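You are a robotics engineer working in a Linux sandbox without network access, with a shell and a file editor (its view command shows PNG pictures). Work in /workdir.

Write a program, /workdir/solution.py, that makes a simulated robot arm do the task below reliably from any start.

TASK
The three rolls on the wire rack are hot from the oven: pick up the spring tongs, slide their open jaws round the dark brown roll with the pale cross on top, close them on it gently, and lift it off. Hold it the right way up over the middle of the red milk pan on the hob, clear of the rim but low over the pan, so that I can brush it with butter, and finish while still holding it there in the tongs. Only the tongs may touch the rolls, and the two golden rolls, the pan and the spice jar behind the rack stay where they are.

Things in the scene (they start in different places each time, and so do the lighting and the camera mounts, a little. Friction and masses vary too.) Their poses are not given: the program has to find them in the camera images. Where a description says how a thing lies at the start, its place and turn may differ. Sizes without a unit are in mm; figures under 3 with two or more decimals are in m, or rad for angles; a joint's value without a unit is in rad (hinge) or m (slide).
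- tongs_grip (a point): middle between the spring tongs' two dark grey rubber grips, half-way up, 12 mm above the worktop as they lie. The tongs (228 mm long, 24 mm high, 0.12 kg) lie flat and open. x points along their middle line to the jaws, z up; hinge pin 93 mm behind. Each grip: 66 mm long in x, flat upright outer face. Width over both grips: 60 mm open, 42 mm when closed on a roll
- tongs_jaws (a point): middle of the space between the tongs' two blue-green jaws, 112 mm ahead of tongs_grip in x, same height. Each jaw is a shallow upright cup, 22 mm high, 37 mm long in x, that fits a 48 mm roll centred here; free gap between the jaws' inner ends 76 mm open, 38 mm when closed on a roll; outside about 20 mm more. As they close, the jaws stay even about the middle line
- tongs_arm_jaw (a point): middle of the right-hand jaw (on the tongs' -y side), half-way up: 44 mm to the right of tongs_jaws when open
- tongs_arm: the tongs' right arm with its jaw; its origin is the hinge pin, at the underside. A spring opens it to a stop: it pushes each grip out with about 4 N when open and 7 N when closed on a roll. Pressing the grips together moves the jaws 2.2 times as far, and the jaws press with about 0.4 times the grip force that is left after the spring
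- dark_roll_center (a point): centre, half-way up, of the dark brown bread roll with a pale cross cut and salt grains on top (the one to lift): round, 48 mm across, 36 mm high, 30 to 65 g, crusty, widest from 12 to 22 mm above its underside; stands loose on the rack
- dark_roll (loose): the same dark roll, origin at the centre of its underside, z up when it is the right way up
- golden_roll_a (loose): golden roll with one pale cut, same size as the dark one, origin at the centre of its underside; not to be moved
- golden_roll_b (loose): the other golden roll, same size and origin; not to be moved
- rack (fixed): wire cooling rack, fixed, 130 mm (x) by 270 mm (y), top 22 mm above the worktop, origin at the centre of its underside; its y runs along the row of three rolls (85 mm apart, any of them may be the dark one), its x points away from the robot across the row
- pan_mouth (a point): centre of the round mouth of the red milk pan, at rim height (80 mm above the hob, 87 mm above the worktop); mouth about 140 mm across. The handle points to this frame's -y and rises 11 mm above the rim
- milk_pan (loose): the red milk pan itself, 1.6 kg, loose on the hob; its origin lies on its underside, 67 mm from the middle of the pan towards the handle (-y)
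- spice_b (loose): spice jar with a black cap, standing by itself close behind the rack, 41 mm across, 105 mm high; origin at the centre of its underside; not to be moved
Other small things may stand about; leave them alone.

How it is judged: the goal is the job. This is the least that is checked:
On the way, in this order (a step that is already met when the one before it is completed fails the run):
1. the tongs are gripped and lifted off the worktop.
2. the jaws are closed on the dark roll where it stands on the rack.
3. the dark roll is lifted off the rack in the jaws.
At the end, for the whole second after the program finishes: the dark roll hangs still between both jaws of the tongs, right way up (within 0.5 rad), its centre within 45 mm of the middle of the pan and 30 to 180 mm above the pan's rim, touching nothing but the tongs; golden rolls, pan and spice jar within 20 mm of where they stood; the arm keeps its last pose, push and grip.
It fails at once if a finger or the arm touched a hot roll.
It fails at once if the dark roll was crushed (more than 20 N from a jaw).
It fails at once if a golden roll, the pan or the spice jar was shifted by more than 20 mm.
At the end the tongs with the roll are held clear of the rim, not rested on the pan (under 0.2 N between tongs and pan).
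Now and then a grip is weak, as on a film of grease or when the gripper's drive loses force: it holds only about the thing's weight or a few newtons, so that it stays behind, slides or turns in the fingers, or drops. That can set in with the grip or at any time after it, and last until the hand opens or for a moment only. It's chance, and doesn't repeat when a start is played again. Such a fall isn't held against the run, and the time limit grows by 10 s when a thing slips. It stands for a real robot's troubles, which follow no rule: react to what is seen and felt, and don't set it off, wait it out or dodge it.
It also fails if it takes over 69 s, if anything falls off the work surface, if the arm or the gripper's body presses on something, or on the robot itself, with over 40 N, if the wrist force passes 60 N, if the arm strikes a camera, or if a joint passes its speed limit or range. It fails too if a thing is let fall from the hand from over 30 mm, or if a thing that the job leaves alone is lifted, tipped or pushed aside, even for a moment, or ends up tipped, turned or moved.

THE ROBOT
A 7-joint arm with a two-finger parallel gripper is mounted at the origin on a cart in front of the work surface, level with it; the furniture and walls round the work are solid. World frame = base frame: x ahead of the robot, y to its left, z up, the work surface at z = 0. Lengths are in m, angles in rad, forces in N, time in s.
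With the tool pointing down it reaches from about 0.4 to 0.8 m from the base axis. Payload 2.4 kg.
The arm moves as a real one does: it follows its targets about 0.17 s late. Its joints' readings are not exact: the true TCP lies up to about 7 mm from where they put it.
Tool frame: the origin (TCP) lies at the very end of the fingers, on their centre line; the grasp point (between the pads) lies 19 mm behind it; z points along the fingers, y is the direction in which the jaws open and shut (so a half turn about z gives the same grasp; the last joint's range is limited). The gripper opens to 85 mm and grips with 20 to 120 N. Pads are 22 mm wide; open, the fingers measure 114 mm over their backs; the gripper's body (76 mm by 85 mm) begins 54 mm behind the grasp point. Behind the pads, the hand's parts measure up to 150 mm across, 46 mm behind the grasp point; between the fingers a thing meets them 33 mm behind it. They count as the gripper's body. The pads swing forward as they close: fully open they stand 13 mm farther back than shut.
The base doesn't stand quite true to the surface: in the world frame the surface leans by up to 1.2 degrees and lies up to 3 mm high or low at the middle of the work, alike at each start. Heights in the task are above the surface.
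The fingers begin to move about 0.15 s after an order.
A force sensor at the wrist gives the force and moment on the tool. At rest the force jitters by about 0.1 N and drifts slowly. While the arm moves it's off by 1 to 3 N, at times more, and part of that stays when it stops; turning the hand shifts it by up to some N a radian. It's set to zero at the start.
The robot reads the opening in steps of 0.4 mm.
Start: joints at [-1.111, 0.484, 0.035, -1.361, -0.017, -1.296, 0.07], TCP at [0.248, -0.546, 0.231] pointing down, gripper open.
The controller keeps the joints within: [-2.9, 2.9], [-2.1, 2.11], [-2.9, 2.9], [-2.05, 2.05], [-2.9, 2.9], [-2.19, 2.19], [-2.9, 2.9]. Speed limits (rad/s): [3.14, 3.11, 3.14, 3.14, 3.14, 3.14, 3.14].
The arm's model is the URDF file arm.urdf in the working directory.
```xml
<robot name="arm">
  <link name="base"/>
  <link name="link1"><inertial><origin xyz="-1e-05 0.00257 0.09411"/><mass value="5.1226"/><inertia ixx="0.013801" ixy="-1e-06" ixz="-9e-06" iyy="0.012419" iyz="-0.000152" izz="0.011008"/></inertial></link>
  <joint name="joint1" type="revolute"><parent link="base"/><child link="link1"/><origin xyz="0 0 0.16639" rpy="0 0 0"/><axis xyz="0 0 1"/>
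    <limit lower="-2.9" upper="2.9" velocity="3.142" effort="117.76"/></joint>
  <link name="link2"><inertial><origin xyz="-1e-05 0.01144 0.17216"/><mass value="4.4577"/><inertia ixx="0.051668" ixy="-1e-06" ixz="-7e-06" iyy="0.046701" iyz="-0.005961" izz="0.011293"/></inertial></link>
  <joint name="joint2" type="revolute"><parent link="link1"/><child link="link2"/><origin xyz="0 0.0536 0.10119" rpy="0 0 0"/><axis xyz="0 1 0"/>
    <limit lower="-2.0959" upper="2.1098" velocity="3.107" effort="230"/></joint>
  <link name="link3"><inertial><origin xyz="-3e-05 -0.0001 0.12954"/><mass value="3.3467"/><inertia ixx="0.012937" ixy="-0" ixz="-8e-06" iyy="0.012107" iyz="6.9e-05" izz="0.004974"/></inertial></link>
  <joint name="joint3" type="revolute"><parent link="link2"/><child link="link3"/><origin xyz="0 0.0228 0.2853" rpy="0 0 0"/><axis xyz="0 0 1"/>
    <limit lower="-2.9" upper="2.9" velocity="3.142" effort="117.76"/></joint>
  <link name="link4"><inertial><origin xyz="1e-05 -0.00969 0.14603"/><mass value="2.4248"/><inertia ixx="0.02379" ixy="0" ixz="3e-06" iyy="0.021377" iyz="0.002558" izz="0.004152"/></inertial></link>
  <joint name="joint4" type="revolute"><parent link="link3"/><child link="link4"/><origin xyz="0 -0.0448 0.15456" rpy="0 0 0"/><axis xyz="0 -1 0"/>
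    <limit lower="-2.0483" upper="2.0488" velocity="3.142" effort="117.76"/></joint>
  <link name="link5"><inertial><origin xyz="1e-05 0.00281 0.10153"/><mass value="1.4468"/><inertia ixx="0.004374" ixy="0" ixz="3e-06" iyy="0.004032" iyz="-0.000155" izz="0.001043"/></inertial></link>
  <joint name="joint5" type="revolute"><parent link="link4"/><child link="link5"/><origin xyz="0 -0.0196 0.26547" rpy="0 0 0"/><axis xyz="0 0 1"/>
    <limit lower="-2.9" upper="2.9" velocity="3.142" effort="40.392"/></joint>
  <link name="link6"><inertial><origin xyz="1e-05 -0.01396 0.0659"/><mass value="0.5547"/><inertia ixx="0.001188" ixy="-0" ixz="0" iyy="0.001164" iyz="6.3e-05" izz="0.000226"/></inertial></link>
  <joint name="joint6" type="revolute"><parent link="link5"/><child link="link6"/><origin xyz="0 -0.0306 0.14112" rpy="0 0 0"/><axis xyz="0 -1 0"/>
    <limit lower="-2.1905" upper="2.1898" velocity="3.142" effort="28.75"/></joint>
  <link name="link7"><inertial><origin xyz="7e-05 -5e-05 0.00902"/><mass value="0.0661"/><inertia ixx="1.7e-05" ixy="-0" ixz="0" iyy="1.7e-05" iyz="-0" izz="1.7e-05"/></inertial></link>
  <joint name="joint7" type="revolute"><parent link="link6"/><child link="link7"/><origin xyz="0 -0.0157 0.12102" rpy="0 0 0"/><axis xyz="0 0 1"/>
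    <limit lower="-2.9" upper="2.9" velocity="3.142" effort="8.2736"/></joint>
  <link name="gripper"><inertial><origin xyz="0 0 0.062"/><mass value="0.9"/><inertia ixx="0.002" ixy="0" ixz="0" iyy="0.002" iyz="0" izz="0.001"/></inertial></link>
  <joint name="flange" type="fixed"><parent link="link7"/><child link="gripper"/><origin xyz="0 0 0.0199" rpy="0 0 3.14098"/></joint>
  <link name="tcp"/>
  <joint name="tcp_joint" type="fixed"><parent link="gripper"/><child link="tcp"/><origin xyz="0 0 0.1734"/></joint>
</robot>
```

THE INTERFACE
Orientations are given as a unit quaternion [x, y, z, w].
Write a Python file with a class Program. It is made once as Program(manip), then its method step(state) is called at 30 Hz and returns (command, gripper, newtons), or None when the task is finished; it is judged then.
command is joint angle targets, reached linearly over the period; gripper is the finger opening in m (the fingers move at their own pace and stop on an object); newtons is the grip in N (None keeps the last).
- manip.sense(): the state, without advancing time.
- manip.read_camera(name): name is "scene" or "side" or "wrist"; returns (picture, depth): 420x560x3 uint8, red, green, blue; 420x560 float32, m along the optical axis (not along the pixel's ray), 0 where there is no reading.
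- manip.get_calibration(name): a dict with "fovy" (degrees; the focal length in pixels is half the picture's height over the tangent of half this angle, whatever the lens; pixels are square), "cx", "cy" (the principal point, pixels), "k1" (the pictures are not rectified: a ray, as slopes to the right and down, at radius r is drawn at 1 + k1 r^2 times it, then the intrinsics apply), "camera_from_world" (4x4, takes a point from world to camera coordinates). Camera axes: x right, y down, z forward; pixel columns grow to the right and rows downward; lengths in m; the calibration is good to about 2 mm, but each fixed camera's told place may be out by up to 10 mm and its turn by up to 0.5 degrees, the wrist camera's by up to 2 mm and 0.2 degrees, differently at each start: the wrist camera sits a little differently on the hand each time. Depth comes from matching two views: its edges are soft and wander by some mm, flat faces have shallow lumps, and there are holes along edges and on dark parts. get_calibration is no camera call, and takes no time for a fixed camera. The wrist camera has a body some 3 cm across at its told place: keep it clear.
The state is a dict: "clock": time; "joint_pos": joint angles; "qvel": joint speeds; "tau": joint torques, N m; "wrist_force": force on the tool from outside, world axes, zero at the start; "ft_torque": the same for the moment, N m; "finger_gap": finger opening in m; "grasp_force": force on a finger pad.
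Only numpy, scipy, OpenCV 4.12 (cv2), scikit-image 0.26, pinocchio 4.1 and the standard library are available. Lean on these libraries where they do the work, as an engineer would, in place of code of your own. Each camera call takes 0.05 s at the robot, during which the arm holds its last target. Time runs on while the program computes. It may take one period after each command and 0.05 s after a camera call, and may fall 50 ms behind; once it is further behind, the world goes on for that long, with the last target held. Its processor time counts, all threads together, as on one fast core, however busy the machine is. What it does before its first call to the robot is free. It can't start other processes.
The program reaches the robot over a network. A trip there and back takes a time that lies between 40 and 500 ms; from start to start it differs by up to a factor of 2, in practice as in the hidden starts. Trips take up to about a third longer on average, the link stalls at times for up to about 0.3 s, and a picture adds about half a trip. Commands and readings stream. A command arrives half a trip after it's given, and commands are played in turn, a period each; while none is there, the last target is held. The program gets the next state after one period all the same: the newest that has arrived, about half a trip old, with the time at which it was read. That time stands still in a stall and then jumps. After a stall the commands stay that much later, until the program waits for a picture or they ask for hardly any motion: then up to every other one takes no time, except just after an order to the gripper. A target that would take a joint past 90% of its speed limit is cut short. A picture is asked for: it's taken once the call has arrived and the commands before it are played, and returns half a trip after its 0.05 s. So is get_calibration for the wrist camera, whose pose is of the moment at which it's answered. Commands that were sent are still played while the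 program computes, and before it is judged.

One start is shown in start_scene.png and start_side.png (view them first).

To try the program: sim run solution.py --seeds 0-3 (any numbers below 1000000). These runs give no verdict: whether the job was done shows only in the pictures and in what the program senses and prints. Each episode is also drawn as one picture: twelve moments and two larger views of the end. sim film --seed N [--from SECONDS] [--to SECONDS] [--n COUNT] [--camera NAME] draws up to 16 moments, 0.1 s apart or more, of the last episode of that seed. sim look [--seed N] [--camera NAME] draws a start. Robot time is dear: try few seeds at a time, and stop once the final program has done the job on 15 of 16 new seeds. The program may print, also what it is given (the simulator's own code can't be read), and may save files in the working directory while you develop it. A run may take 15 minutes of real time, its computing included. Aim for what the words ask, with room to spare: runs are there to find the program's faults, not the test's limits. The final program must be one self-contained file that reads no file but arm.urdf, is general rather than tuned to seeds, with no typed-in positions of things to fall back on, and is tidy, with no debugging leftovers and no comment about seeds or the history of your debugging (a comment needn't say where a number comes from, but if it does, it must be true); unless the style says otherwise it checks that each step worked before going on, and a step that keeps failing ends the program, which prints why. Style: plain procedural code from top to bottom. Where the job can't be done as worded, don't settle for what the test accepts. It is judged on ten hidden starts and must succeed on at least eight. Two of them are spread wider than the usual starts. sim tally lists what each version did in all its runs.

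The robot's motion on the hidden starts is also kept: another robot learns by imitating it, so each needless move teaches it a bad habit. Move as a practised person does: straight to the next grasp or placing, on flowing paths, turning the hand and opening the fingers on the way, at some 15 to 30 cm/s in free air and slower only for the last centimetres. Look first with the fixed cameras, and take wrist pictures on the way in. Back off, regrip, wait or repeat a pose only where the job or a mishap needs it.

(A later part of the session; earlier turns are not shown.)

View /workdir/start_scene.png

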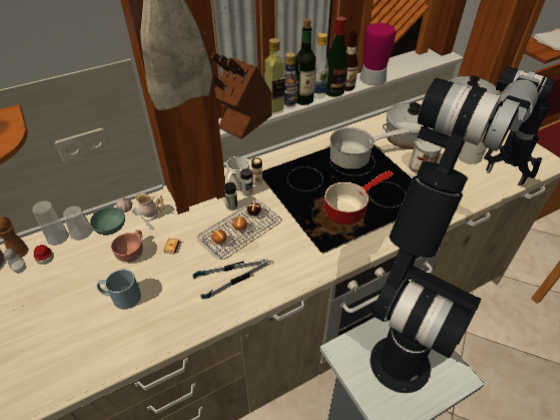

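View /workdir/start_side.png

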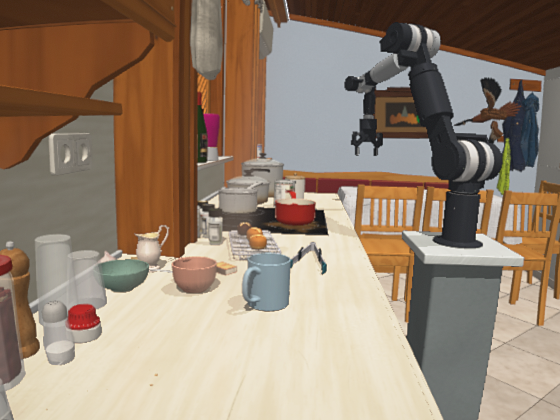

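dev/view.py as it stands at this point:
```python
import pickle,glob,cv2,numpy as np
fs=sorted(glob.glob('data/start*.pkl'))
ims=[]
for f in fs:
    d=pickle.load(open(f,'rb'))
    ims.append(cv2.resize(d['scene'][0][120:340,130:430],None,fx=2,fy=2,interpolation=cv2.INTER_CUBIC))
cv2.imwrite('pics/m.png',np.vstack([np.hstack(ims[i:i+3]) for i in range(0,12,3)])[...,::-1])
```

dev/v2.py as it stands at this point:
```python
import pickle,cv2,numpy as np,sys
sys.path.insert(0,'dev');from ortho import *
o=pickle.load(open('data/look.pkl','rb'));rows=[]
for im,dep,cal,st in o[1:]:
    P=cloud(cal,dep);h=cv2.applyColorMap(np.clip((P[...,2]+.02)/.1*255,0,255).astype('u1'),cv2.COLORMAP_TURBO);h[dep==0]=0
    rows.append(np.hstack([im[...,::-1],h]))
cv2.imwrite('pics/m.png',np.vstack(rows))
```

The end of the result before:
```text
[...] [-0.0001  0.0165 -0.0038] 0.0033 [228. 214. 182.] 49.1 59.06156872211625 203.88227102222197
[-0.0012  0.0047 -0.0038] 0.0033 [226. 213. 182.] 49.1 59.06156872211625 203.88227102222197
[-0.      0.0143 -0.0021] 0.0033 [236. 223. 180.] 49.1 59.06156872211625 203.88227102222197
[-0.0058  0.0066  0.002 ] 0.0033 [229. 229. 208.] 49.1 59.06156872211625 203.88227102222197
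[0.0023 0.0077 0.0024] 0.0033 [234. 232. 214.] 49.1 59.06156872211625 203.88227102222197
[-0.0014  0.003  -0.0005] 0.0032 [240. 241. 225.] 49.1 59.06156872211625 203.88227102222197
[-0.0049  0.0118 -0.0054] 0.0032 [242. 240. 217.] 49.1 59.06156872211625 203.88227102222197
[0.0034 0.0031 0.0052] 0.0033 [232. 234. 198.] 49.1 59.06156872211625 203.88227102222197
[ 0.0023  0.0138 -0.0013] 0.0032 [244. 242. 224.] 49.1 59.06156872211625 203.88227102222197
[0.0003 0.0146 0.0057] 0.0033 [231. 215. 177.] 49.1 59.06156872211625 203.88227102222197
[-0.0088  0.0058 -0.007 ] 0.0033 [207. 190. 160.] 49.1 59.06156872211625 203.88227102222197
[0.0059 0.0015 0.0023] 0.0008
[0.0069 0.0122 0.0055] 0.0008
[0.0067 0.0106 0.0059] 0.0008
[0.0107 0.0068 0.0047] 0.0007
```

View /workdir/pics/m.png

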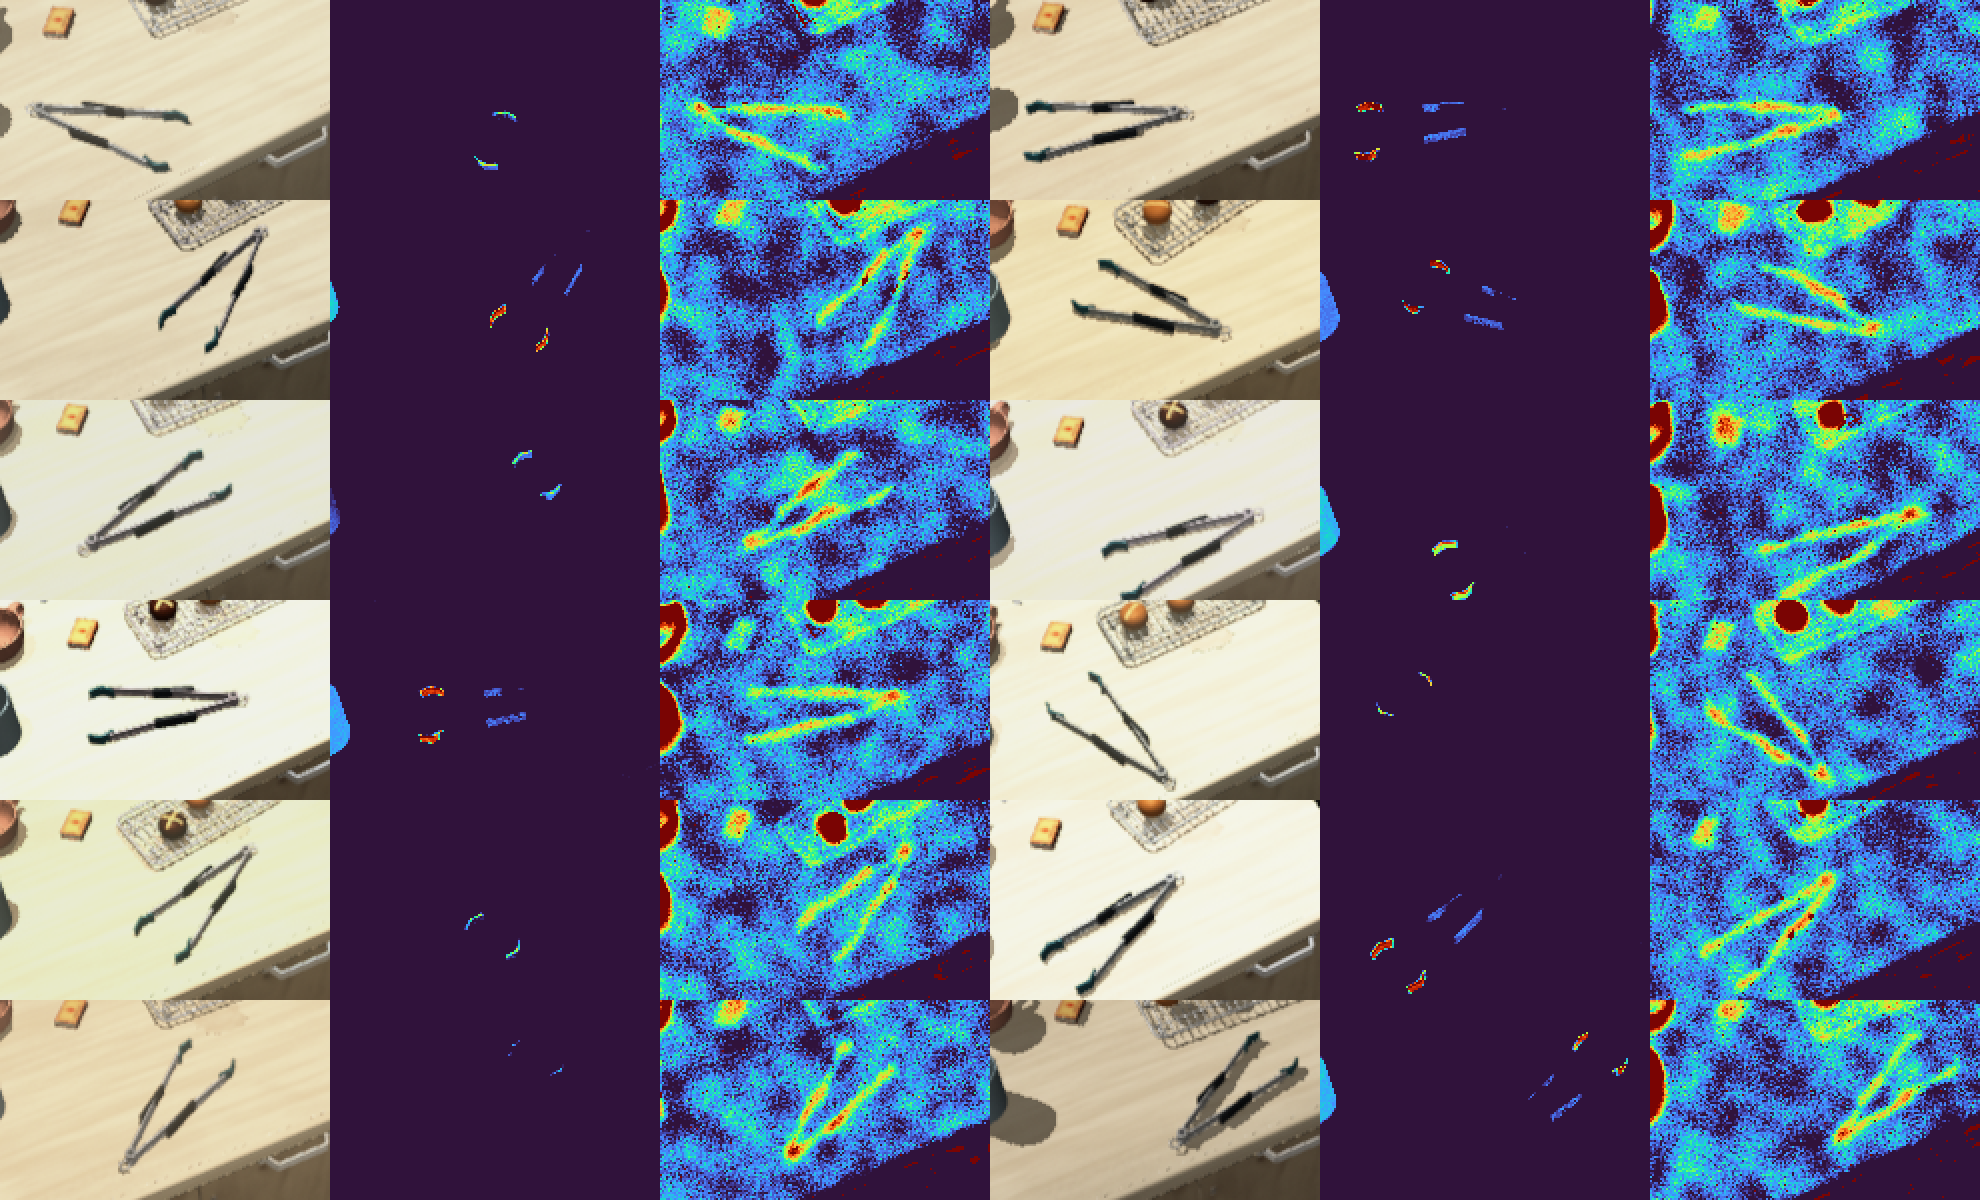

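```bash
cd /workdir; cat > dev/base.py <<'E'
from types import SimpleNamespace

import cv2
import numpy as np
import pinocchio as pin
from scipy import ndimage
from scipy.interpolate import BSpline
from scipy.optimize import least_squares, lsq_linear
from scipy.spatial.transform import Rotation
from itertools import combinations
cv2.setNumThreads(1)
DT = 1 / 30
ARM = pin.buildModelFromUrdf("arm.urdf")
ARM_DATA = ARM.createData()
TCP = ARM.getFrameId("tcp")
Q_MAX = np.array([2.9, 2.1, 2.9, 2.05, 2.9, 2.19, 2.9]) - 0.03
def wrap(a): return (a + np.pi) % (2 * np.pi) - np.pi
def frame(pose):
    T = np.eye(4)
    T[:3, :3] = Rotation.from_euler("ZY", pose[3:5]).as_matrix()
    T[:3, 3] = pose[:3]
    return T
FLIP = np.diag([1., -1, -1, 1])
def hand_frame(q):
    pin.framesForwardKinematics(ARM, ARM_DATA, q)
    return ARM_DATA.oMf[TCP].homogeneous @ FLIP
def solve_ik(pose, q):
    goal = frame(pose)
    for _ in range(2):
        now = hand_frame(q)
        J = pin.computeFrameJacobian(ARM, ARM_DATA, q, TCP, pin.LOCAL_WORLD_ALIGNED)
        err = np.r_[goal[:3, 3] - now[:3, 3], pin.log3(goal[:3, :3] @ now[:3, :3].T)]
        w = np.array([30, 30, 30, 1, 1, 1.])
        over = max(abs(q[6]) - 2.4, 0) * np.sign(q[6])
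        rows = [w[:, None] * J, 0.03 * np.eye(7), 0.006 * np.eye(7)[[2]], 0.03 * abs(over) * np.eye(7)[[6]]]
        rhs = [w * err, np.zeros(7), [-0.006 * q[2]], [-0.03 * abs(over) * over]]
        q = q + lsq_linear(np.vstack(rows), np.concatenate(rhs), (-Q_MAX - q, Q_MAX - q), method="bvls").x
    return q
E
cat > dev/t1.py <<'E'
import sys,time;sys.path.insert(0,'dev');from base import *
np.set_printoptions(precision=3,suppress=True)
q0=np.array([-1.111, 0.484, 0.035, -1.361, -0.017, -1.296, 0.07]);p0=np.array([.248,-.546,.231,-1.145,0])
for x,y,z,rel in [(.45,.35,.01,0),(.45,.35,.01,-2.6),(.45,.35,.01,-2.9),(.45,.35,.01,-3.14),(.45,.35,.01,2.9),(.45,.35,.01,3.14),(.4,.2,.01,-3.14),(.4,.2,.01,0),(.44,.03,.03,0),(.42,.03,.03,0),(.4,-.1,.13,0)]:
    q=q0.copy();p1=np.array([x,y,z,np.arctan2(y,x)+rel,0]);pm=np.array([.56,.1,.2,np.clip(rel,-1.7,1.7),0]);t=time.time();qs=[]
    for a,b in [(p0,pm),(pm,p1)]:
        for u in np.linspace(0,1,60): q=solve_ik(a+(b-a)*(3*u*u-2*u**3),q);qs.append(q)
    e=np.linalg.inv(frame(p1))@hand_frame(q)
    print(rel,q,e[:3,3],pin.log3(e[:3,:3]),abs(np.diff(qs,axis=0)).max(0)*30,round((time.time()-t)/120,4))
E
python dev/t1.py
```

```text
0 [ 0.651  0.666  0.098 -1.686 -0.085 -0.793  0.127] [0. 0. 0.] [-0. -0. -0.] [0.921 0.452 0.304 0.67  0.121 0.321 0.372] 0.0002
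-2.6 [ 0.756  0.695 -0.049 -1.646  0.043 -0.801  2.628] [-0.  0.  0.] [-0.  0.  0.] [0.958 0.432 0.264 0.647 0.139 0.319 1.662] 0.0002
-2.9 [ 0.939  0.778 -0.325 -1.573  0.305 -0.841  2.736] [-0. -0.  0.] [-0.  0.  0.] [0.958 0.432 0.539 0.647 0.528 0.318 1.662] 0.0002
-3.14 [ 1.09   0.896 -0.594 -1.508  0.582 -0.92   2.791] [-0. -0.  0.] [-0.  0.  0.] [0.958 0.518 0.883 0.647 0.895 0.317 1.662] 0.0002
2.9 [ 0.527  0.644  0.265 -1.732 -0.223 -0.795 -2.663] [-0. -0.  0.] [ 0.  0. -0.] [0.9   0.469 0.339 0.691 0.157 0.321 0.978] 0.0002
3.14 [ 0.363  0.636  0.483 -1.789 -0.39  -0.813 -2.763] [-0.  0.  0.] [ 0.  0. -0.] [0.9   0.469 0.506 0.691 0.458 0.321 1.126] 0.0001
-3.14 [ 0.975  0.7   -0.579 -1.875  0.556 -0.732  2.755] [-0. -0.  0.] [-0.  0.  0.] [0.958 0.432 0.86  0.647 0.871 0.425 1.662] 0.0001
0 [ 0.554  0.498 -0.017 -2.02   0.014 -0.623  0.065] [ 0. -0.  0.] [ 0.  0. -0.] [0.921 0.452 0.462 0.67  0.333 0.433 0.372] 0.0002
0 [ 0.189  0.456 -0.052 -2.02   0.037 -0.666  0.045] [ 0. -0.  0.] [ 0.  0. -0.] [0.921 0.452 0.439 0.67  0.304 0.397 0.372] 0.0002
0 [ 0.374  0.484 -0.269 -2.02   0.202 -0.663 -0.096] [ 0. -0.  0.] [ 0.  0. -0.] [0.921 0.452 1.042 0.67  0.664 0.413 0.682] 0.0002
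0 [-0.107  0.225 -0.062 -2.018  0.018 -0.899  0.067] [ 0. -0.  0.] [-0.  0.  0.] [0.921 0.452 0.304 0.67  0.121 0.222 0.372] 0.0002
```

```bash
cd /workdir; cat > dev/per.py <<'E'
def pixel_rays(cal):
    f = 210 / np.tan(np.radians(cal["fovy"]) / 2)
    u, v = np.meshgrid(np.arange(560), np.arange(420))
    drawn = np.dstack([u - cal["cx"], v - cal["cy"]]) / f
    ray = drawn
    for _ in range(6):
        ray = drawn / (1 + cal["k1"] * (ray ** 2).sum(-1, keepdims=True))
    return np.dstack([ray, np.ones_like(u)]).astype(np.float32)
def transform(T, p): return p @ T[:3, :3].T + T[:3, 3]
def project(view, points):
    p = transform(np.linalg.inv(view.pose), points)
    ray = p[..., :2] / p[..., 2:]
    f = 210 / np.tan(np.radians(view.cal["fovy"]) / 2)
    return f * ray * (1 + view.cal["k1"] * (ray ** 2).sum(-1, keepdims=True)) + [view.cal["cx"], view.cal["cy"]]
def make_view(rgb, depth, cal, rays, pose):
    xyz = transform(pose.astype(np.float32), rays * depth[..., None])
    xyz[depth <= 0] = np.nan
    return SimpleNamespace(rgb=rgb.astype(np.float32), xyz=xyz, cal=cal, pose=pose)
def level(plane, p): return p[..., 0] * plane[0] + p[..., 1] * plane[1] + plane[2]
def fit_worktop(view):
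    p, c = view.xyz[::3, ::3], view.rgb[::3, ::3].mean(-1)
    near = (abs(p[..., 2]) < 0.03) & (np.hypot(p[..., 0], p[..., 1]) < 0.9) & (p[..., 0] > 0.3)
    p = p[near & (c > 0.5 * np.percentile(c[near], 90))]
    A = np.c_[p[:, :2], np.ones(len(p))]
    keep = np.ones(len(p), bool)
    for _ in range(5):
        plane = np.linalg.lstsq(A[keep], p[keep, 2], rcond=None)[0]
        miss = abs(A @ plane - p[:, 2])
        keep = miss < 3 * np.median(miss)
    return plane
CELL=0.004
def find_tongs(view, plane):
    x, y = np.meshgrid(np.arange(0.22, 0.88, CELL), np.arange(-0.6, 0.8, CELL), indexing="ij")
    grid = np.dstack([x, y, x])
    grid[..., 2] = level(plane, grid) + 0.012
    uv = project(view, grid).astype(np.float32)
    height = view.xyz[..., 2] - level(plane, view.xyz)
    grey = cv2.remap(view.rgb.mean(-1), uv, None, cv2.INTER_LINEAR)
    height = cv2.remap(np.nan_to_num(height, nan=0.01).astype(np.float32), uv, None, cv2.INTER_NEAREST)
    disc = cv2.getStructuringElement(cv2.MORPH_ELLIPSE, (9, 9))
    dark = 1 - grey / (cv2.morphologyEx(grey, cv2.MORPH_CLOSE, disc) + 1)
    low = (height > -0.015) & (height < 0.05)
    feature = np.where(low, np.clip(height, -.005, 0.025) / 0.02 + dark, 0).astype(np.float32)
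    feature = cv2.GaussianBlur(feature, None, 0.8) - cv2.GaussianBlur(feature, None, 3)
    feature[cv2.dilate((~low).astype(np.uint8), np.ones((5,5))) > 0] = 0
    feature = np.minimum(feature, 0.4)
    along = np.linspace(-0.085, 0.125, 22)
    shape = np.vstack([np.c_[along, s * (along + 0.093) * 0.215] for s in (1, -1)])
    n = 36
    padded = np.pad(feature, n)
    best = (0,)
    for yaw in np.arange(-np.pi, np.pi, np.pi / 45):
        score = np.zeros_like(feature)
        c, s = np.cos(yaw), np.sin(yaw)
        for i, j in np.rint(shape @ [[c, s], [-s, c]] / CELL).astype(int) + n:
            score += padded[i:i + score.shape[0], j:j + score.shape[1]]
        k = np.unravel_index(score.argmax(), score.shape)
        best = max(best, (score[k] / len(shape), *grid[k], yaw))
        ALL.append((score[k] / len(shape), *grid[k], yaw))
    return best, feature
ALL=[]
def roll_candidates(view, plane):
    height = view.xyz[..., 2] - level(plane, view.xyz)
    ok=(np.hypot(view.xyz[...,0],view.xyz[...,1])<.95)&(view.xyz[...,0]>.3)
    labels, n = ndimage.label((height > 0.036) & (height < 0.2)&ok)
    out=[]
    for k, box in enumerate(ndimage.find_objects(labels), 1):
        m = labels[box] == k
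        p, h, c = view.xyz[box][m], height[box][m], view.rgb[box][m]
        if len(p) < 40: continue
        size = np.sqrt(np.linalg.eigvalsh(np.cov(p[:, :2].T))) * 4
        top = np.percentile(h, 90)
        if 0.025 < size[0] and size[1] < 0.062 and 0.042 < top < 0.07:
            out.append((p.mean(0), size, top, np.median(c, 0),len(p)))
    return out
def find_pan(view, plane):
    height = view.xyz[..., 2] - level(plane, view.xyz)
    r, g, b = np.moveaxis(view.rgb, -1, 0)
    ok=(np.hypot(view.xyz[...,0],view.xyz[...,1])<.95)&(view.xyz[...,0]>.3)
    red = (r > 1.8 * g) & (r > 1.8 * b) & (g < 1.35 * b + 4) & (r > 35) & (height > 0.015) & (height < 0.08)&ok
    labels, n = ndimage.label(red)
    wall = view.xyz[labels == np.bincount(labels[red]).argmax()][:, :2]
    away = wall.mean(0) - view.pose[:2, 3]
    centre = wall.mean(0) + 0.055 * away / np.linalg.norm(away)
    p = view.xyz[(height > 0.05) & (height < 0.09)][:, :2]
    p = p[np.linalg.norm(p - centre, axis=1) < 0.095]
    fit = least_squares(lambda c: np.linalg.norm(p - c[:2], axis=1) - c[2], [*centre,.068], loss="cauchy", f_scale=0.004)
    return fit.x, centre, len(wall), np.mean(abs(fit.fun)<.008)
E
cat > dev/t2.py <<'E'
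import sys,time,glob,pickle
exec(open('dev/base.py').read()+open('dev/per.py').read())
np.set_printoptions(precision=3,suppress=True)
for f in sorted(glob.glob('data/start*.pkl')):
    im,dep,cal=pickle.load(open(f,'rb'))['scene'];rays=pixel_rays(cal);t=time.time()
    v=make_view(im,dep,cal,rays,np.linalg.inv(cal['camera_from_world']));pl=fit_worktop(v);t1=time.time();ALL.clear()
    b,ft=find_tongs(v,pl);t2=time.time()
    print(np.array(b),np.array(max(a for a in ALL if abs(wrap(a[4]-b[4]))>.6 or np.hypot(a[1]-b[1],a[2]-b[2])>.1)),round(t1-t,3),round(t2-t1,3))
    for r in roll_candidates(v,pl): print('   ',*r)
    print('  pan',*find_pan(v,pl),time.time()-t2)
E
python dev/t2.py
```

```text
[ 0.351  0.476  0.432  0.009 -2.374] [0.198 0.432 0.404 0.009 0.349] 0.007 0.058
    [0.843 0.409 0.046] [0.029 0.054] 0.06398243272722401 [121.  109.5  94. ] 128
    [0.637 0.058 0.037] [0.038 0.047] 0.0548416837104013 [184. 116.  60.] 89
    [0.637 0.151 0.037] [0.038 0.048] 0.05124613046751422 [187. 120.  64.] 93
    [0.631 0.242 0.041] [0.044 0.051] 0.056324041557463865 [99.  73.  53.5] 134
  pan [ 0.607 -0.228  0.073] [ 0.604 -0.228] 421 0.864406779661017 0.0227353572845459
[0.361 0.432 0.38  0.011 1.257] [ 0.203  0.436  0.428  0.012 -1.466] 0.007 0.057
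    [0.61  0.085 0.042] [0.033 0.049] 0.054764267922990086 [195. 118.  53.] 79
    [0.61  0.168 0.046] [0.042 0.047] 0.06107936987866818 [179. 108.  47.] 109
    [0.63  0.253 0.044] [0.037 0.046] 0.05490201303551302 [79. 43. 25.] 95
  pan [ 0.628 -0.165  0.071] [ 0.628 -0.165] 441 0.7985480943738656 0.013915538787841797
[0.363 0.468 0.212 0.008 2.164] [ 0.2    0.428  0.248  0.008 -0.559] 0.006 0.056
    [0.61  0.065 0.043] [0.045 0.048] 0.0539067835860602 [62.  33.5 20. ] 106
    [0.602 0.148 0.044] [0.038 0.051] 0.05544444520402225 [163.   97.5  42.5] 106
    [0.605 0.234 0.045] [0.043 0.054] 0.05674694701787158 [169. 103.  47.] 133
  pan [ 0.631 -0.172  0.068] [ 0.631 -0.175] 431 0.7526501766784452 0.014895200729370117
[0.359 0.448 0.336 0.012 0.698] [ 0.206  0.476  0.376  0.012 -2.025] 0.007 0.057
    [0.652 0.123 0.045] [0.037 0.054] 0.056178348488599705 [183.5 106.5  45.5] 94
    [0.61  0.196 0.045] [0.039 0.045] 0.053786793162716735 [53. 21. 10.] 90
    [0.616 0.283 0.048] [0.045 0.046] 0.05713894735824899 [188. 110.  46.] 117
  pan [ 0.605 -0.187  0.07 ] [ 0.602 -0.189] 433 0.7342192691029901 0.015894651412963867
[ 0.375  0.448  0.38   0.016 -1.396] [0.216 0.468 0.332 0.015 2.164] 0.006 0.059
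    [0.642 0.088 0.049] [0.041 0.047] 0.056614622468334375 [193. 121.  61.] 93
    [0.665 0.16  0.046] [0.037 0.044] 0.05030121400462522 [75. 51. 39.] 79
    [0.649 0.259 0.047] [0.039 0.044] 0.051492038963536636 [199.  128.5  66. ] 90
  pan [ 0.608 -0.291  0.07 ] [ 0.599 -0.308] 508 0.7723704866562009 0.014120340347290039
[0.356 0.4   0.304 0.014 1.536] [ 0.192  0.416  0.364  0.015 -2.025] 0.006 0.057
    [0.642 0.08  0.047] [0.041 0.042] 0.05233329722564791 [199. 121.  63.] 87
    [0.646 0.17  0.048] [0.039 0.049] 0.05233248904177428 [184. 121.  64.] 97
    [0.613 0.253 0.051] [0.035 0.047] 0.05508632352330216 [104.   68.5  49.5] 90
  pan [ 0.604 -0.302  0.072] [ 0.599 -0.304] 413 0.8462837837837838 0.015683412551879883
[0.364 0.476 0.316 0.012 1.257] [ 0.209  0.54   0.348  0.012 -1.885] 0.005 0.054
    [0.658 0.106 0.047] [0.035 0.053] 0.056479318839992104 [218. 137.  61.] 105
    [0.638 0.191 0.047] [0.047 0.054] 0.0560910242379657 [192.5 118.   52. ] 136
    [0.649 0.272 0.047] [0.041 0.055] 0.054289185828979514 [87. 43. 25.] 115
  pan [ 0.545 -0.209  0.069] [ 0.538 -0.211] 449 0.7424749163879598 0.015942811965942383
[0.345 0.42  0.376 0.009 0.349] [ 0.196  0.484  0.348  0.009 -2.793] 0.006 0.053
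    [0.837 0.42  0.052] [0.027 0.053] 0.0671903760036576 [119. 107.  92.] 118
    [0.651 0.126 0.044] [0.043 0.047] 0.05877283209356818 [100.5  69.   47.5] 102
    [0.62  0.198 0.042] [0.044 0.052] 0.05675791687428786 [197. 131.  67.] 113
    [0.625 0.283 0.044] [0.041 0.051] 0.05522849161890378 [203. 131.  66.] 124
  pan [ 0.565 -0.318  0.069] [ 0.565 -0.312] 476 0.8057324840764332 0.016000032424926758
[0.347 0.476 0.236 0.017 2.025] [ 0.187  0.444  0.276  0.017 -0.698] 0.007 0.053
    [0.645 0.114 0.05 ] [0.039 0.045] 0.05248233149158994 [202.5 126.5  67. ] 92
    [0.634 0.196 0.053] [0.041 0.056] 0.05594654640527312 [204. 126.  63.] 117
    [0.59  0.261 0.051] [0.036 0.052] 0.05281485473639714 [87. 61. 44.] 109
  pan [ 0.615 -0.198  0.072] [ 0.609 -0.2  ] 363 0.802653399668325 0.013911247253417969
[0.368 0.464 0.348 0.013 1.885] [ 0.199  0.456  0.408  0.013 -1.676] 0.006 0.053
    [0.65  0.075 0.043] [0.038 0.041] 0.05276816921840779 [184. 111.  51.] 73
    [0.668 0.158 0.046] [0.041 0.048] 0.05379208804154579 [80.5 40.  22. ] 86
    [0.624 0.235 0.048] [0.035 0.05 ] 0.05672250842279299 [216.  142.5  71. ] 98
  pan [ 0.564 -0.145  0.071] [ 0.562 -0.145] 448 0.8590831918505942 0.012614250183105469
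[ 0.349  0.424  0.348  0.02  -0.977] [0.198 0.44  0.304 0.019 1.745] 0.007 0.054
    [0.655 0.071 0.053] [0.038 0.051] 0.05572071776832257 [179. 111.  58.] 100
    [0.648 0.15  0.051] [0.04  0.052] 0.05234617014814343 [176.5 112.5  60. ] 98
    [0.646 0.23  0.057] [0.04  0.057] 0.06101003557931048 [98.5 72.  53. ] 110
  pan [ 0.533 -0.201  0.069] [ 0.529 -0.212] 528 0.8316251830161054 0.014013528823852539
[ 0.32   0.392  0.256  0.006 -1.187] [0.189 0.42  0.216 0.005 2.374] 0.005 0.055
    [0.591 0.092 0.041] [0.045 0.05 ] 0.05696894752689681 [48. 25. 13.] 109
    [0.594 0.166 0.041] [0.043 0.046] 0.05674888920668452 [135.  79.  35.] 99
    [0.61  0.251 0.04 ] [0.041 0.05 ] 0.05364752758120937 [140.  81.  36.] 111
  pan [ 0.637 -0.223  0.074] [ 0.633 -0.221] 447 0.7950530035335689 0.015547752380371094
```

```bash
cd /workdir; cat > dev/exp1.py <<'E'
import pickle
def move(r, *legs):
    pts=[r.pose]
    for pose, speed in legs:
        d=pose-pts[-1]
        n=max(1,int(np.ceil(max(np.linalg.norm(d[:3])/speed,abs(d[3:]).max()/1.4)/DT)))
        pts+=list(np.linspace(pts[-1],pose,n+1)[1:])
    k=np.hanning(15);k/=k.sum()
    pts=ndimage.convolve1d(np.pad(pts,((5,6),(0,0)),mode='edge'),k,axis=0,mode='nearest')
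    for p in pts:
        r.pose=p;r.q=solve_ik(p,r.q);yield r.q,r.gap,r.force
def hold(r,t):
    for i in range(round(t/DT)): yield r.q,r.gap,r.force
def snap(r,name):
    rgb,dep=r.m.read_camera('wrist');st=r.m.sense()
    pose=hand_frame(st['joint_pos'])@r.mount
    r.out.append((name,rgb,dep,r.cal,pose,st))
    print(name,st['clock'],st['finger_gap'],st['grasp_force'],st['wrist_force'],st['ft_torque'])
    return make_view(rgb,dep,r.cal,r.rays,pose)
def job(r):
    r.q=r.st['joint_pos'];H=hand_frame(r.q);r.pose=np.r_[H[:3,3],np.arctan2(H[1,0],H[0,0]),0];r.gap=.085;r.force=20;r.out=[]
    r.cal=r.m.get_calibration('wrist');r.mount=np.linalg.inv(H)@np.linalg.inv(r.cal['camera_from_world']);r.rays=pixel_rays(r.cal)
    cal=r.m.get_calibration('scene');v=make_view(*r.m.read_camera('scene'),cal,pixel_rays(cal),np.linalg.inv(cal['camera_from_world']))
    pl=fit_worktop(v);b,_=find_tongs(v,pl);print(b)
    yield from move(r,(np.array([.55,.1,.2,-1.3,0]),.28));yield from hold(r,.3);snap(r,'rolls')
    g=np.array([b[1]+.015*np.cos(b[4]),b[2]+.015*np.sin(b[4]),.12,b[4],0])
    yield from move(r,(g,.28));yield from hold(r,.3);v=snap(r,'hover');pl=fit_worktop(v);print(pl)
    g[2]=.06
    yield from move(r,(g,.2));yield from hold(r,.3);snap(r,'hover2')
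    g[2]=level(pl,g)+.0
    yield from move(r,(g,.08));yield from hold(r,.3);snap(r,'down')
    r.gap=.057;yield from hold(r,1);snap(r,'grip')
    g[2]+=.05
    yield from move(r,(g,.1));yield from hold(r,.3);snap(r,'up')
    for gap in [.05,.042,.02]:
        r.gap=gap;yield from hold(r,1);snap(r,str(gap))
    pickle.dump(r.out,open('data/exp1.pkl','wb'))
class Program:
    def __init__(s,m): s.r=SimpleNamespace(m=m);s.g=job(s.r)
    def step(s,st): s.r.st=st;return next(s.g,None)
E
cat dev/base.py dev/per.py dev/exp1.py > dev/run1.py; sim run dev/run1.py --seeds 0
cat > dev/v4.py <<'E'
import sys,time,glob,pickle
exec(open('dev/base.py').read()+open('dev/per.py').read())
o=pickle.load(open('data/exp1.pkl','rb'))
ims=[x[1][...,::-1] for x in o]
cv2.imwrite('pics/m.png',np.vstack([np.hstack(ims[i:i+3]) for i in range(0,9,3)]))
E
python dev/v4.py
```

View /workdir/pics/m.png

```text
seed 0: ran (16.76 s, 0.12 s of it while the program computed)
  peaks (forces smoothed over 0.04 s; joint_speed as a share of its limit): {'wrist_N': 9.07, 'joint_speed': 0.56}
  printed:
    (np.float32(0.35252854), np.float64(0.4720000000000002), np.float64(0.42800000000000094), np.float64(0.008588073486860637), np.float64(-2.373647782712287))
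    rolls 3.925 0.085176 0.0 [-0.1224638   0.00822604 -0.32230242] [ 0.0282895  -0.01201585 -0.0025784 ]
    hover 6.1333 0.085176 0.0 [ 0.60317411 -0.74692971 -0.25055753] [-0.00379457 -0.03397866  0.003403  ]
    [ 0.01202727  0.01538796 -0.00274652]
    hover2 7.3917 0.085176 0.0 [ 0.74317192 -0.70265551  0.1971604 ] [-0.00495121 -0.0297065   0.00405135]
    down 8.9833 0.085176 0.0 [ 0.60595784 -0.90727215  0.16433944] [-0.01726604 -0.02227974  0.01156637]
    grip 10.1917 0.057148000000000004 4.794322510133497 [ 0.94700062 -0.69330173  9.20679097] [-0.07370873  0.0794179  -0.00305109]
    up 11.65 0.057148000000000004 3.709638003492728 [ 0.59271235 -0.53566123 -1.28959882] [-0.002308   -0.01500045  0.00169766]
    0.05 12.8917 0.050232 4.443712559732376 [ 0.7346193  -0.77192316 -1.45546904] [-0.00729284 -0.02840836  0.0120907 ]
    0.042 14.15 0.042224000000000005 5.667066648602486 [ 0.72921301 -0.59130394 -1.35865225] [-0.00444935 -0.0207119   0.00348021]
    0.02 15.3833 0.026208000000000002 21.434795455425046 [ 0.64827301 -0.83230552 -1.60341179] [-0.0051411  -0.0195768   0.00389111]
seed 0 drawn, picture: /workdir/pics/film_14_0.png
1 run
```

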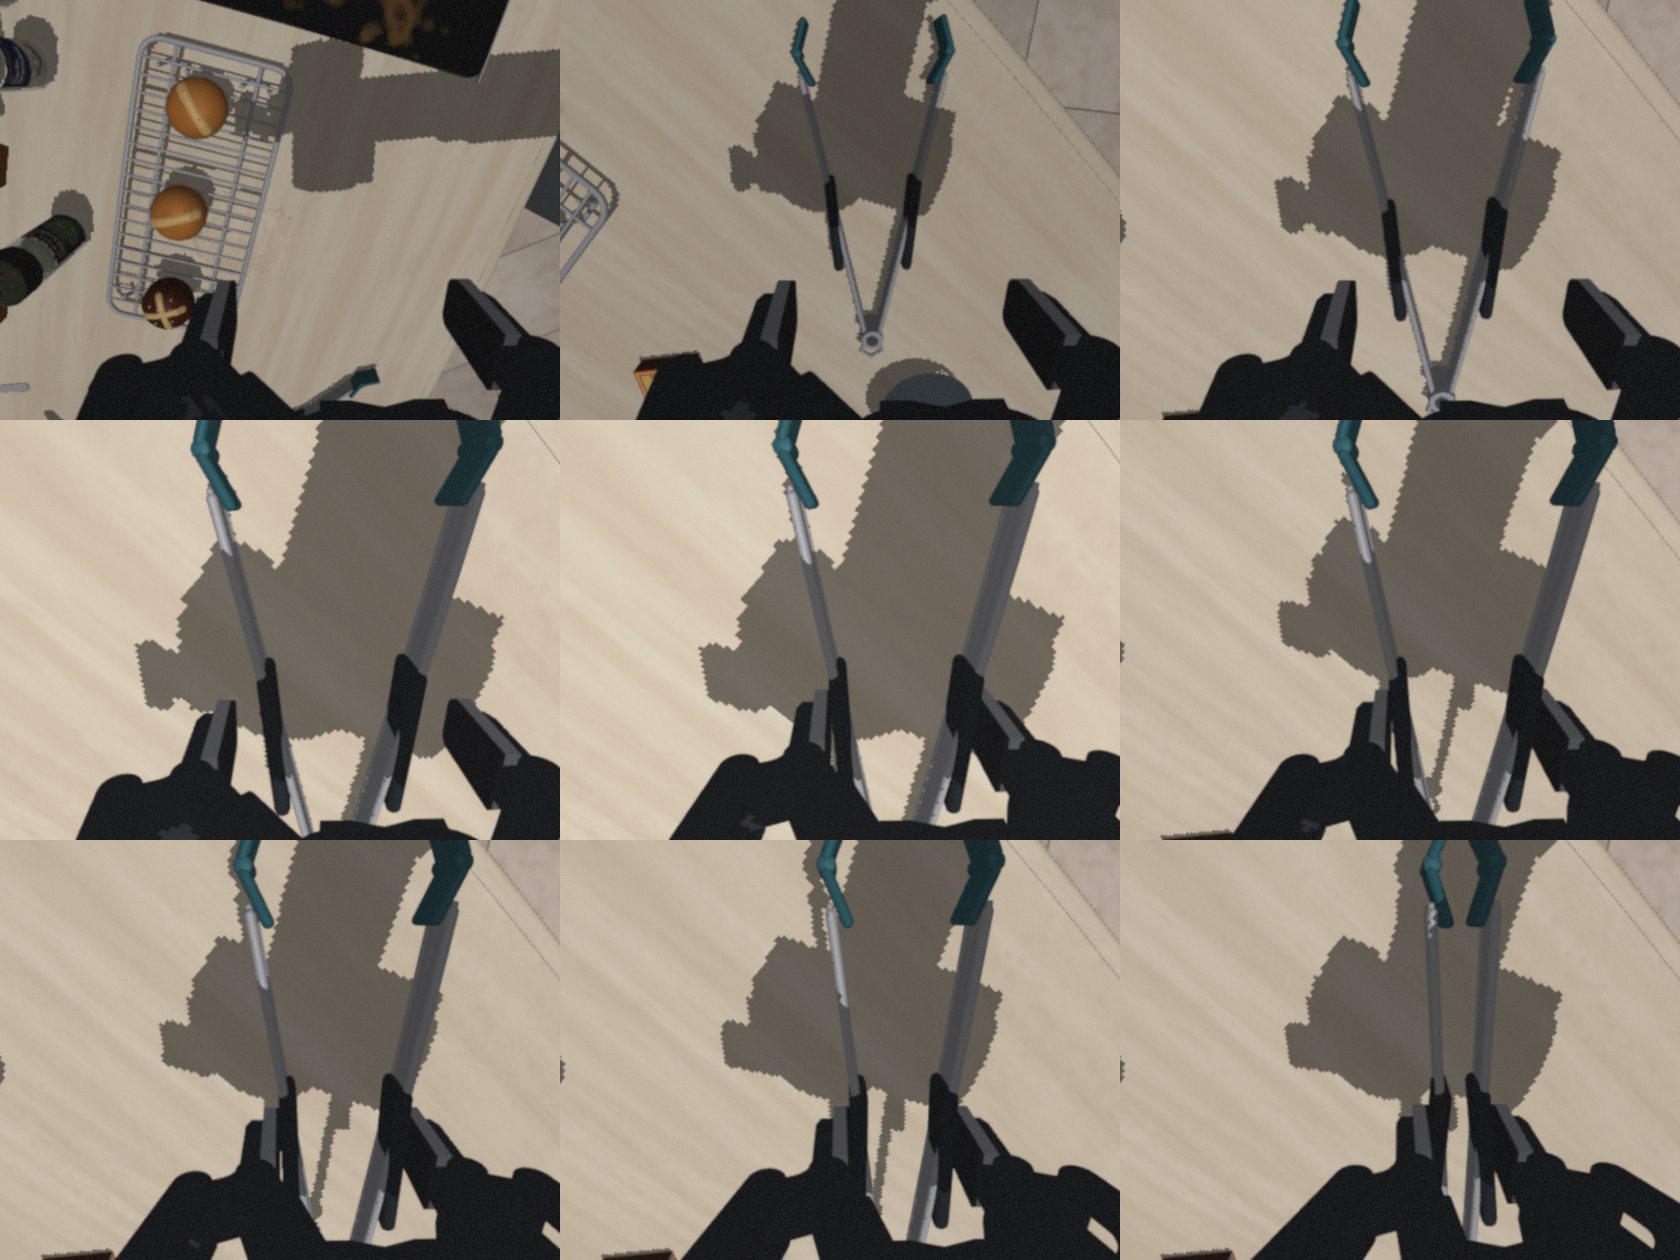

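```bash
cd /workdir; cat > dev/v5.py <<'E'
import sys,time,glob,pickle
exec(open('dev/base.py').read()+open('dev/per.py').read())
o=pickle.load(open('data/exp1.pkl','rb'));rays=pixel_rays(o[0][3]);ims=[]
for name,rgb,dep,cal,pose,st in o:
    v=make_view(rgb,dep,cal,rays,pose);H=hand_frame(st['joint_pos']);pl=fit_worktop(v);print(name,H[:3,3].round(4),pl.round(4),level(pl,np.array([.46,.42])).round(4))
    if name not in('hover','down','up','0.042'):continue
    ok=dep>0;p=v.xyz[ok];h=p[:,2]-level(pl,p);c=rgb[ok][h>.005];p=transform(np.linalg.inv(H),p[h>.005])
    if name=='hover':p[:,2]+=.118
    k=p[:,2]<.04;p=p[k];c=c[k]
    im=np.full((760,1000,3),255,'u1');S=4000
    for x in range(-120,130,10): im[:,int((x+120)*4)]=200 if x%50 else 100
    for y in range(-60,61,10): im[int(260-y*4)]=200 if y%50 else 100
    for z in range(-10,41,10): im[int(700-z*4)]=200 if z else 100
    od=np.argsort(p[:,2]);p=p[od];c=c[od]
    col=cv2.applyColorMap(np.clip(p[:,2]/.03*255,0,255).astype('u1')[None],cv2.COLORMAP_TURBO)[0]
    for q,cc,c2 in zip(p,c,col):
        cv2.circle(im,(int((q[0]+.12)*S),int(260-q[1]*S)),1,c2.tolist(),-1)
        cv2.circle(im,(int((q[0]+.12)*S),int(700-q[2]*S)),1,cc[::-1].tolist(),-1)
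    ims.append(im)
cv2.imwrite('pics/m.png',np.vstack([np.hstack(ims[:2]),np.hstack(ims[2:])]))
E
python dev/v5.py
```

View /workdir/pics/m.png

```text
rolls [0.5497 0.0991 0.2003] [ 0.0128  0.0112 -0.0039] 0.0067
hover [0.461  0.4177 0.1202] [ 0.012   0.0154 -0.0027] 0.0092
hover2 [0.4613 0.4178 0.0607] [ 0.0116  0.0132 -0.0027] 0.0081
down [0.4612 0.4178 0.0095] [ 0.0117  0.0132 -0.0027] 0.0082
grip [0.4613 0.4177 0.0094] [ 0.012   0.0132 -0.0028] 0.0083
up [0.4611 0.4174 0.0589] [ 0.0117  0.0129 -0.0024] 0.0084
0.05 [0.4612 0.4175 0.0592] [ 0.0116  0.013  -0.0025] 0.0083
0.042 [0.4613 0.4176 0.0593] [ 0.0119  0.0131 -0.0027] 0.0083
0.02 [0.4612 0.4178 0.0593] [ 0.0118  0.013  -0.0026] 0.0083
```

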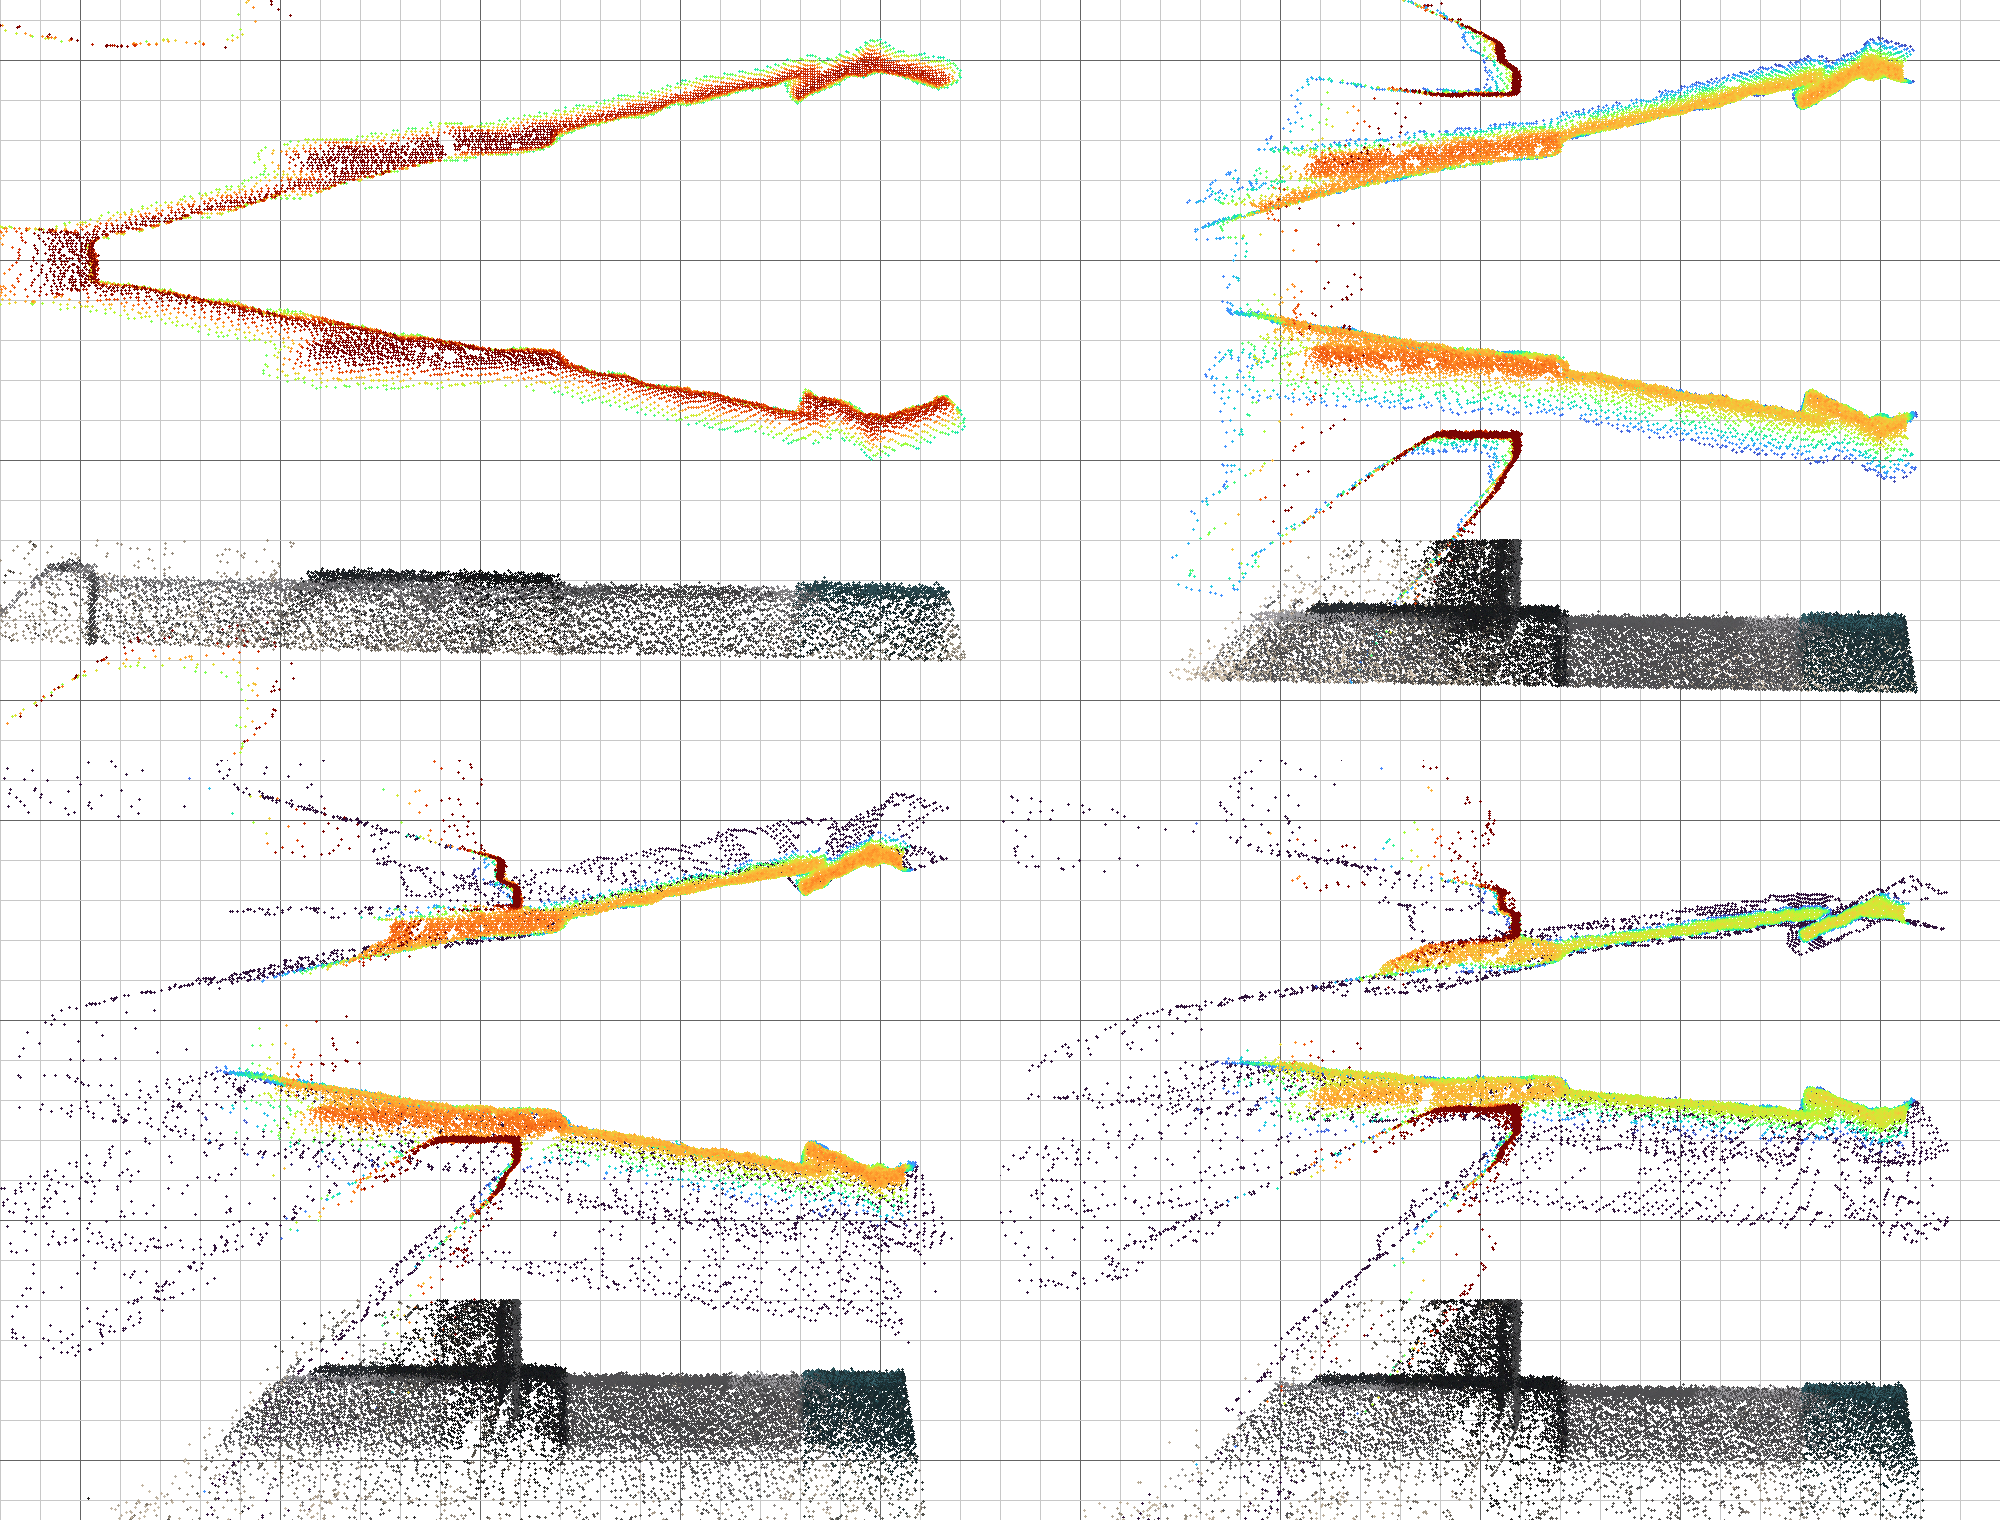

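```bash
cd /workdir; cat > dev/v6.py <<'E'
import sys,time,glob,pickle
exec(open('dev/base.py').read()+open('dev/per.py').read())
im_,dep,cal,st=pickle.load(open('data/look.pkl','rb'))[2]
v=make_view(im_,dep,cal,pixel_rays(cal),np.linalg.inv(cal['camera_from_world']));pl=fit_worktop(v)
p=v.xyz.reshape(-1,3).copy();p[:,2]-=level(pl,p);c=v.rgb.reshape(-1,3)
for g in [(.635,.058),(.635,.15),(.63,.24)]:
    g=np.array(g)
    for i in range(4):
        k=(np.linalg.norm(p[:,:2]-g,axis=1)<.033)&(p[:,2]>.036)&(p[:,2]<.08);g=p[k,:2].mean(0)
    r=np.linalg.norm(p[k,:2]-g,axis=1)
    print(g,[ (i,round(1000*np.median(p[k,2][abs(r*1000-i)<1]),1)) for i in range(1,25,2)],np.percentile(c[k],[25,50,90],axis=0))
E
python dev/v6.py
```

```text
[0.64506054 0.06867459] [(1, np.float32(58.6)), (3, np.float32(58.1)), (5, np.float32(57.7)), (7, np.float32(57.3)), (9, np.float32(56.8)), (11, np.float32(56.1)), (13, np.float32(55.2)), (15, np.float32(53.6)), (17, np.float32(48.9)), (19, np.float32(50.0)), (21, np.float32(51.5)), (23, np.float32(50.0))] [[101.  64.  31.]
 [117.  74.  36.]
 [145. 116.  73.]]
[0.6422827  0.15540585] [(1, np.float32(58.0)), (3, np.float32(57.9)), (5, np.float32(57.9)), (7, np.float32(57.6)), (9, np.float32(57.2)), (11, np.float32(56.7)), (13, np.float32(56.0)), (15, np.float32(54.9)), (17, np.float32(52.7)), (19, np.float32(49.3)), (21, np.float32(51.1)), (23, np.float32(48.9))] [[101.    64.75  32.  ]
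 [117.    74.    37.  ]
 [147.   115.    74.  ]]
[0.63618827 0.24405026] [(1, np.float32(58.5)), (3, np.float32(58.4)), (5, np.float32(58.0)), (7, np.float32(57.5)), (9, np.float32(57.3)), (11, np.float32(56.7)), (13, np.float32(55.5)), (15, np.float32(54.6)), (17, np.float32(52.9)), (19, np.float32(48.8)), (21, np.float32(48.3)), (23, np.float32(48.3))] [[ 42.  22.  15.]
 [ 51.  30.  23.]
 [148. 122.  85.]]
```

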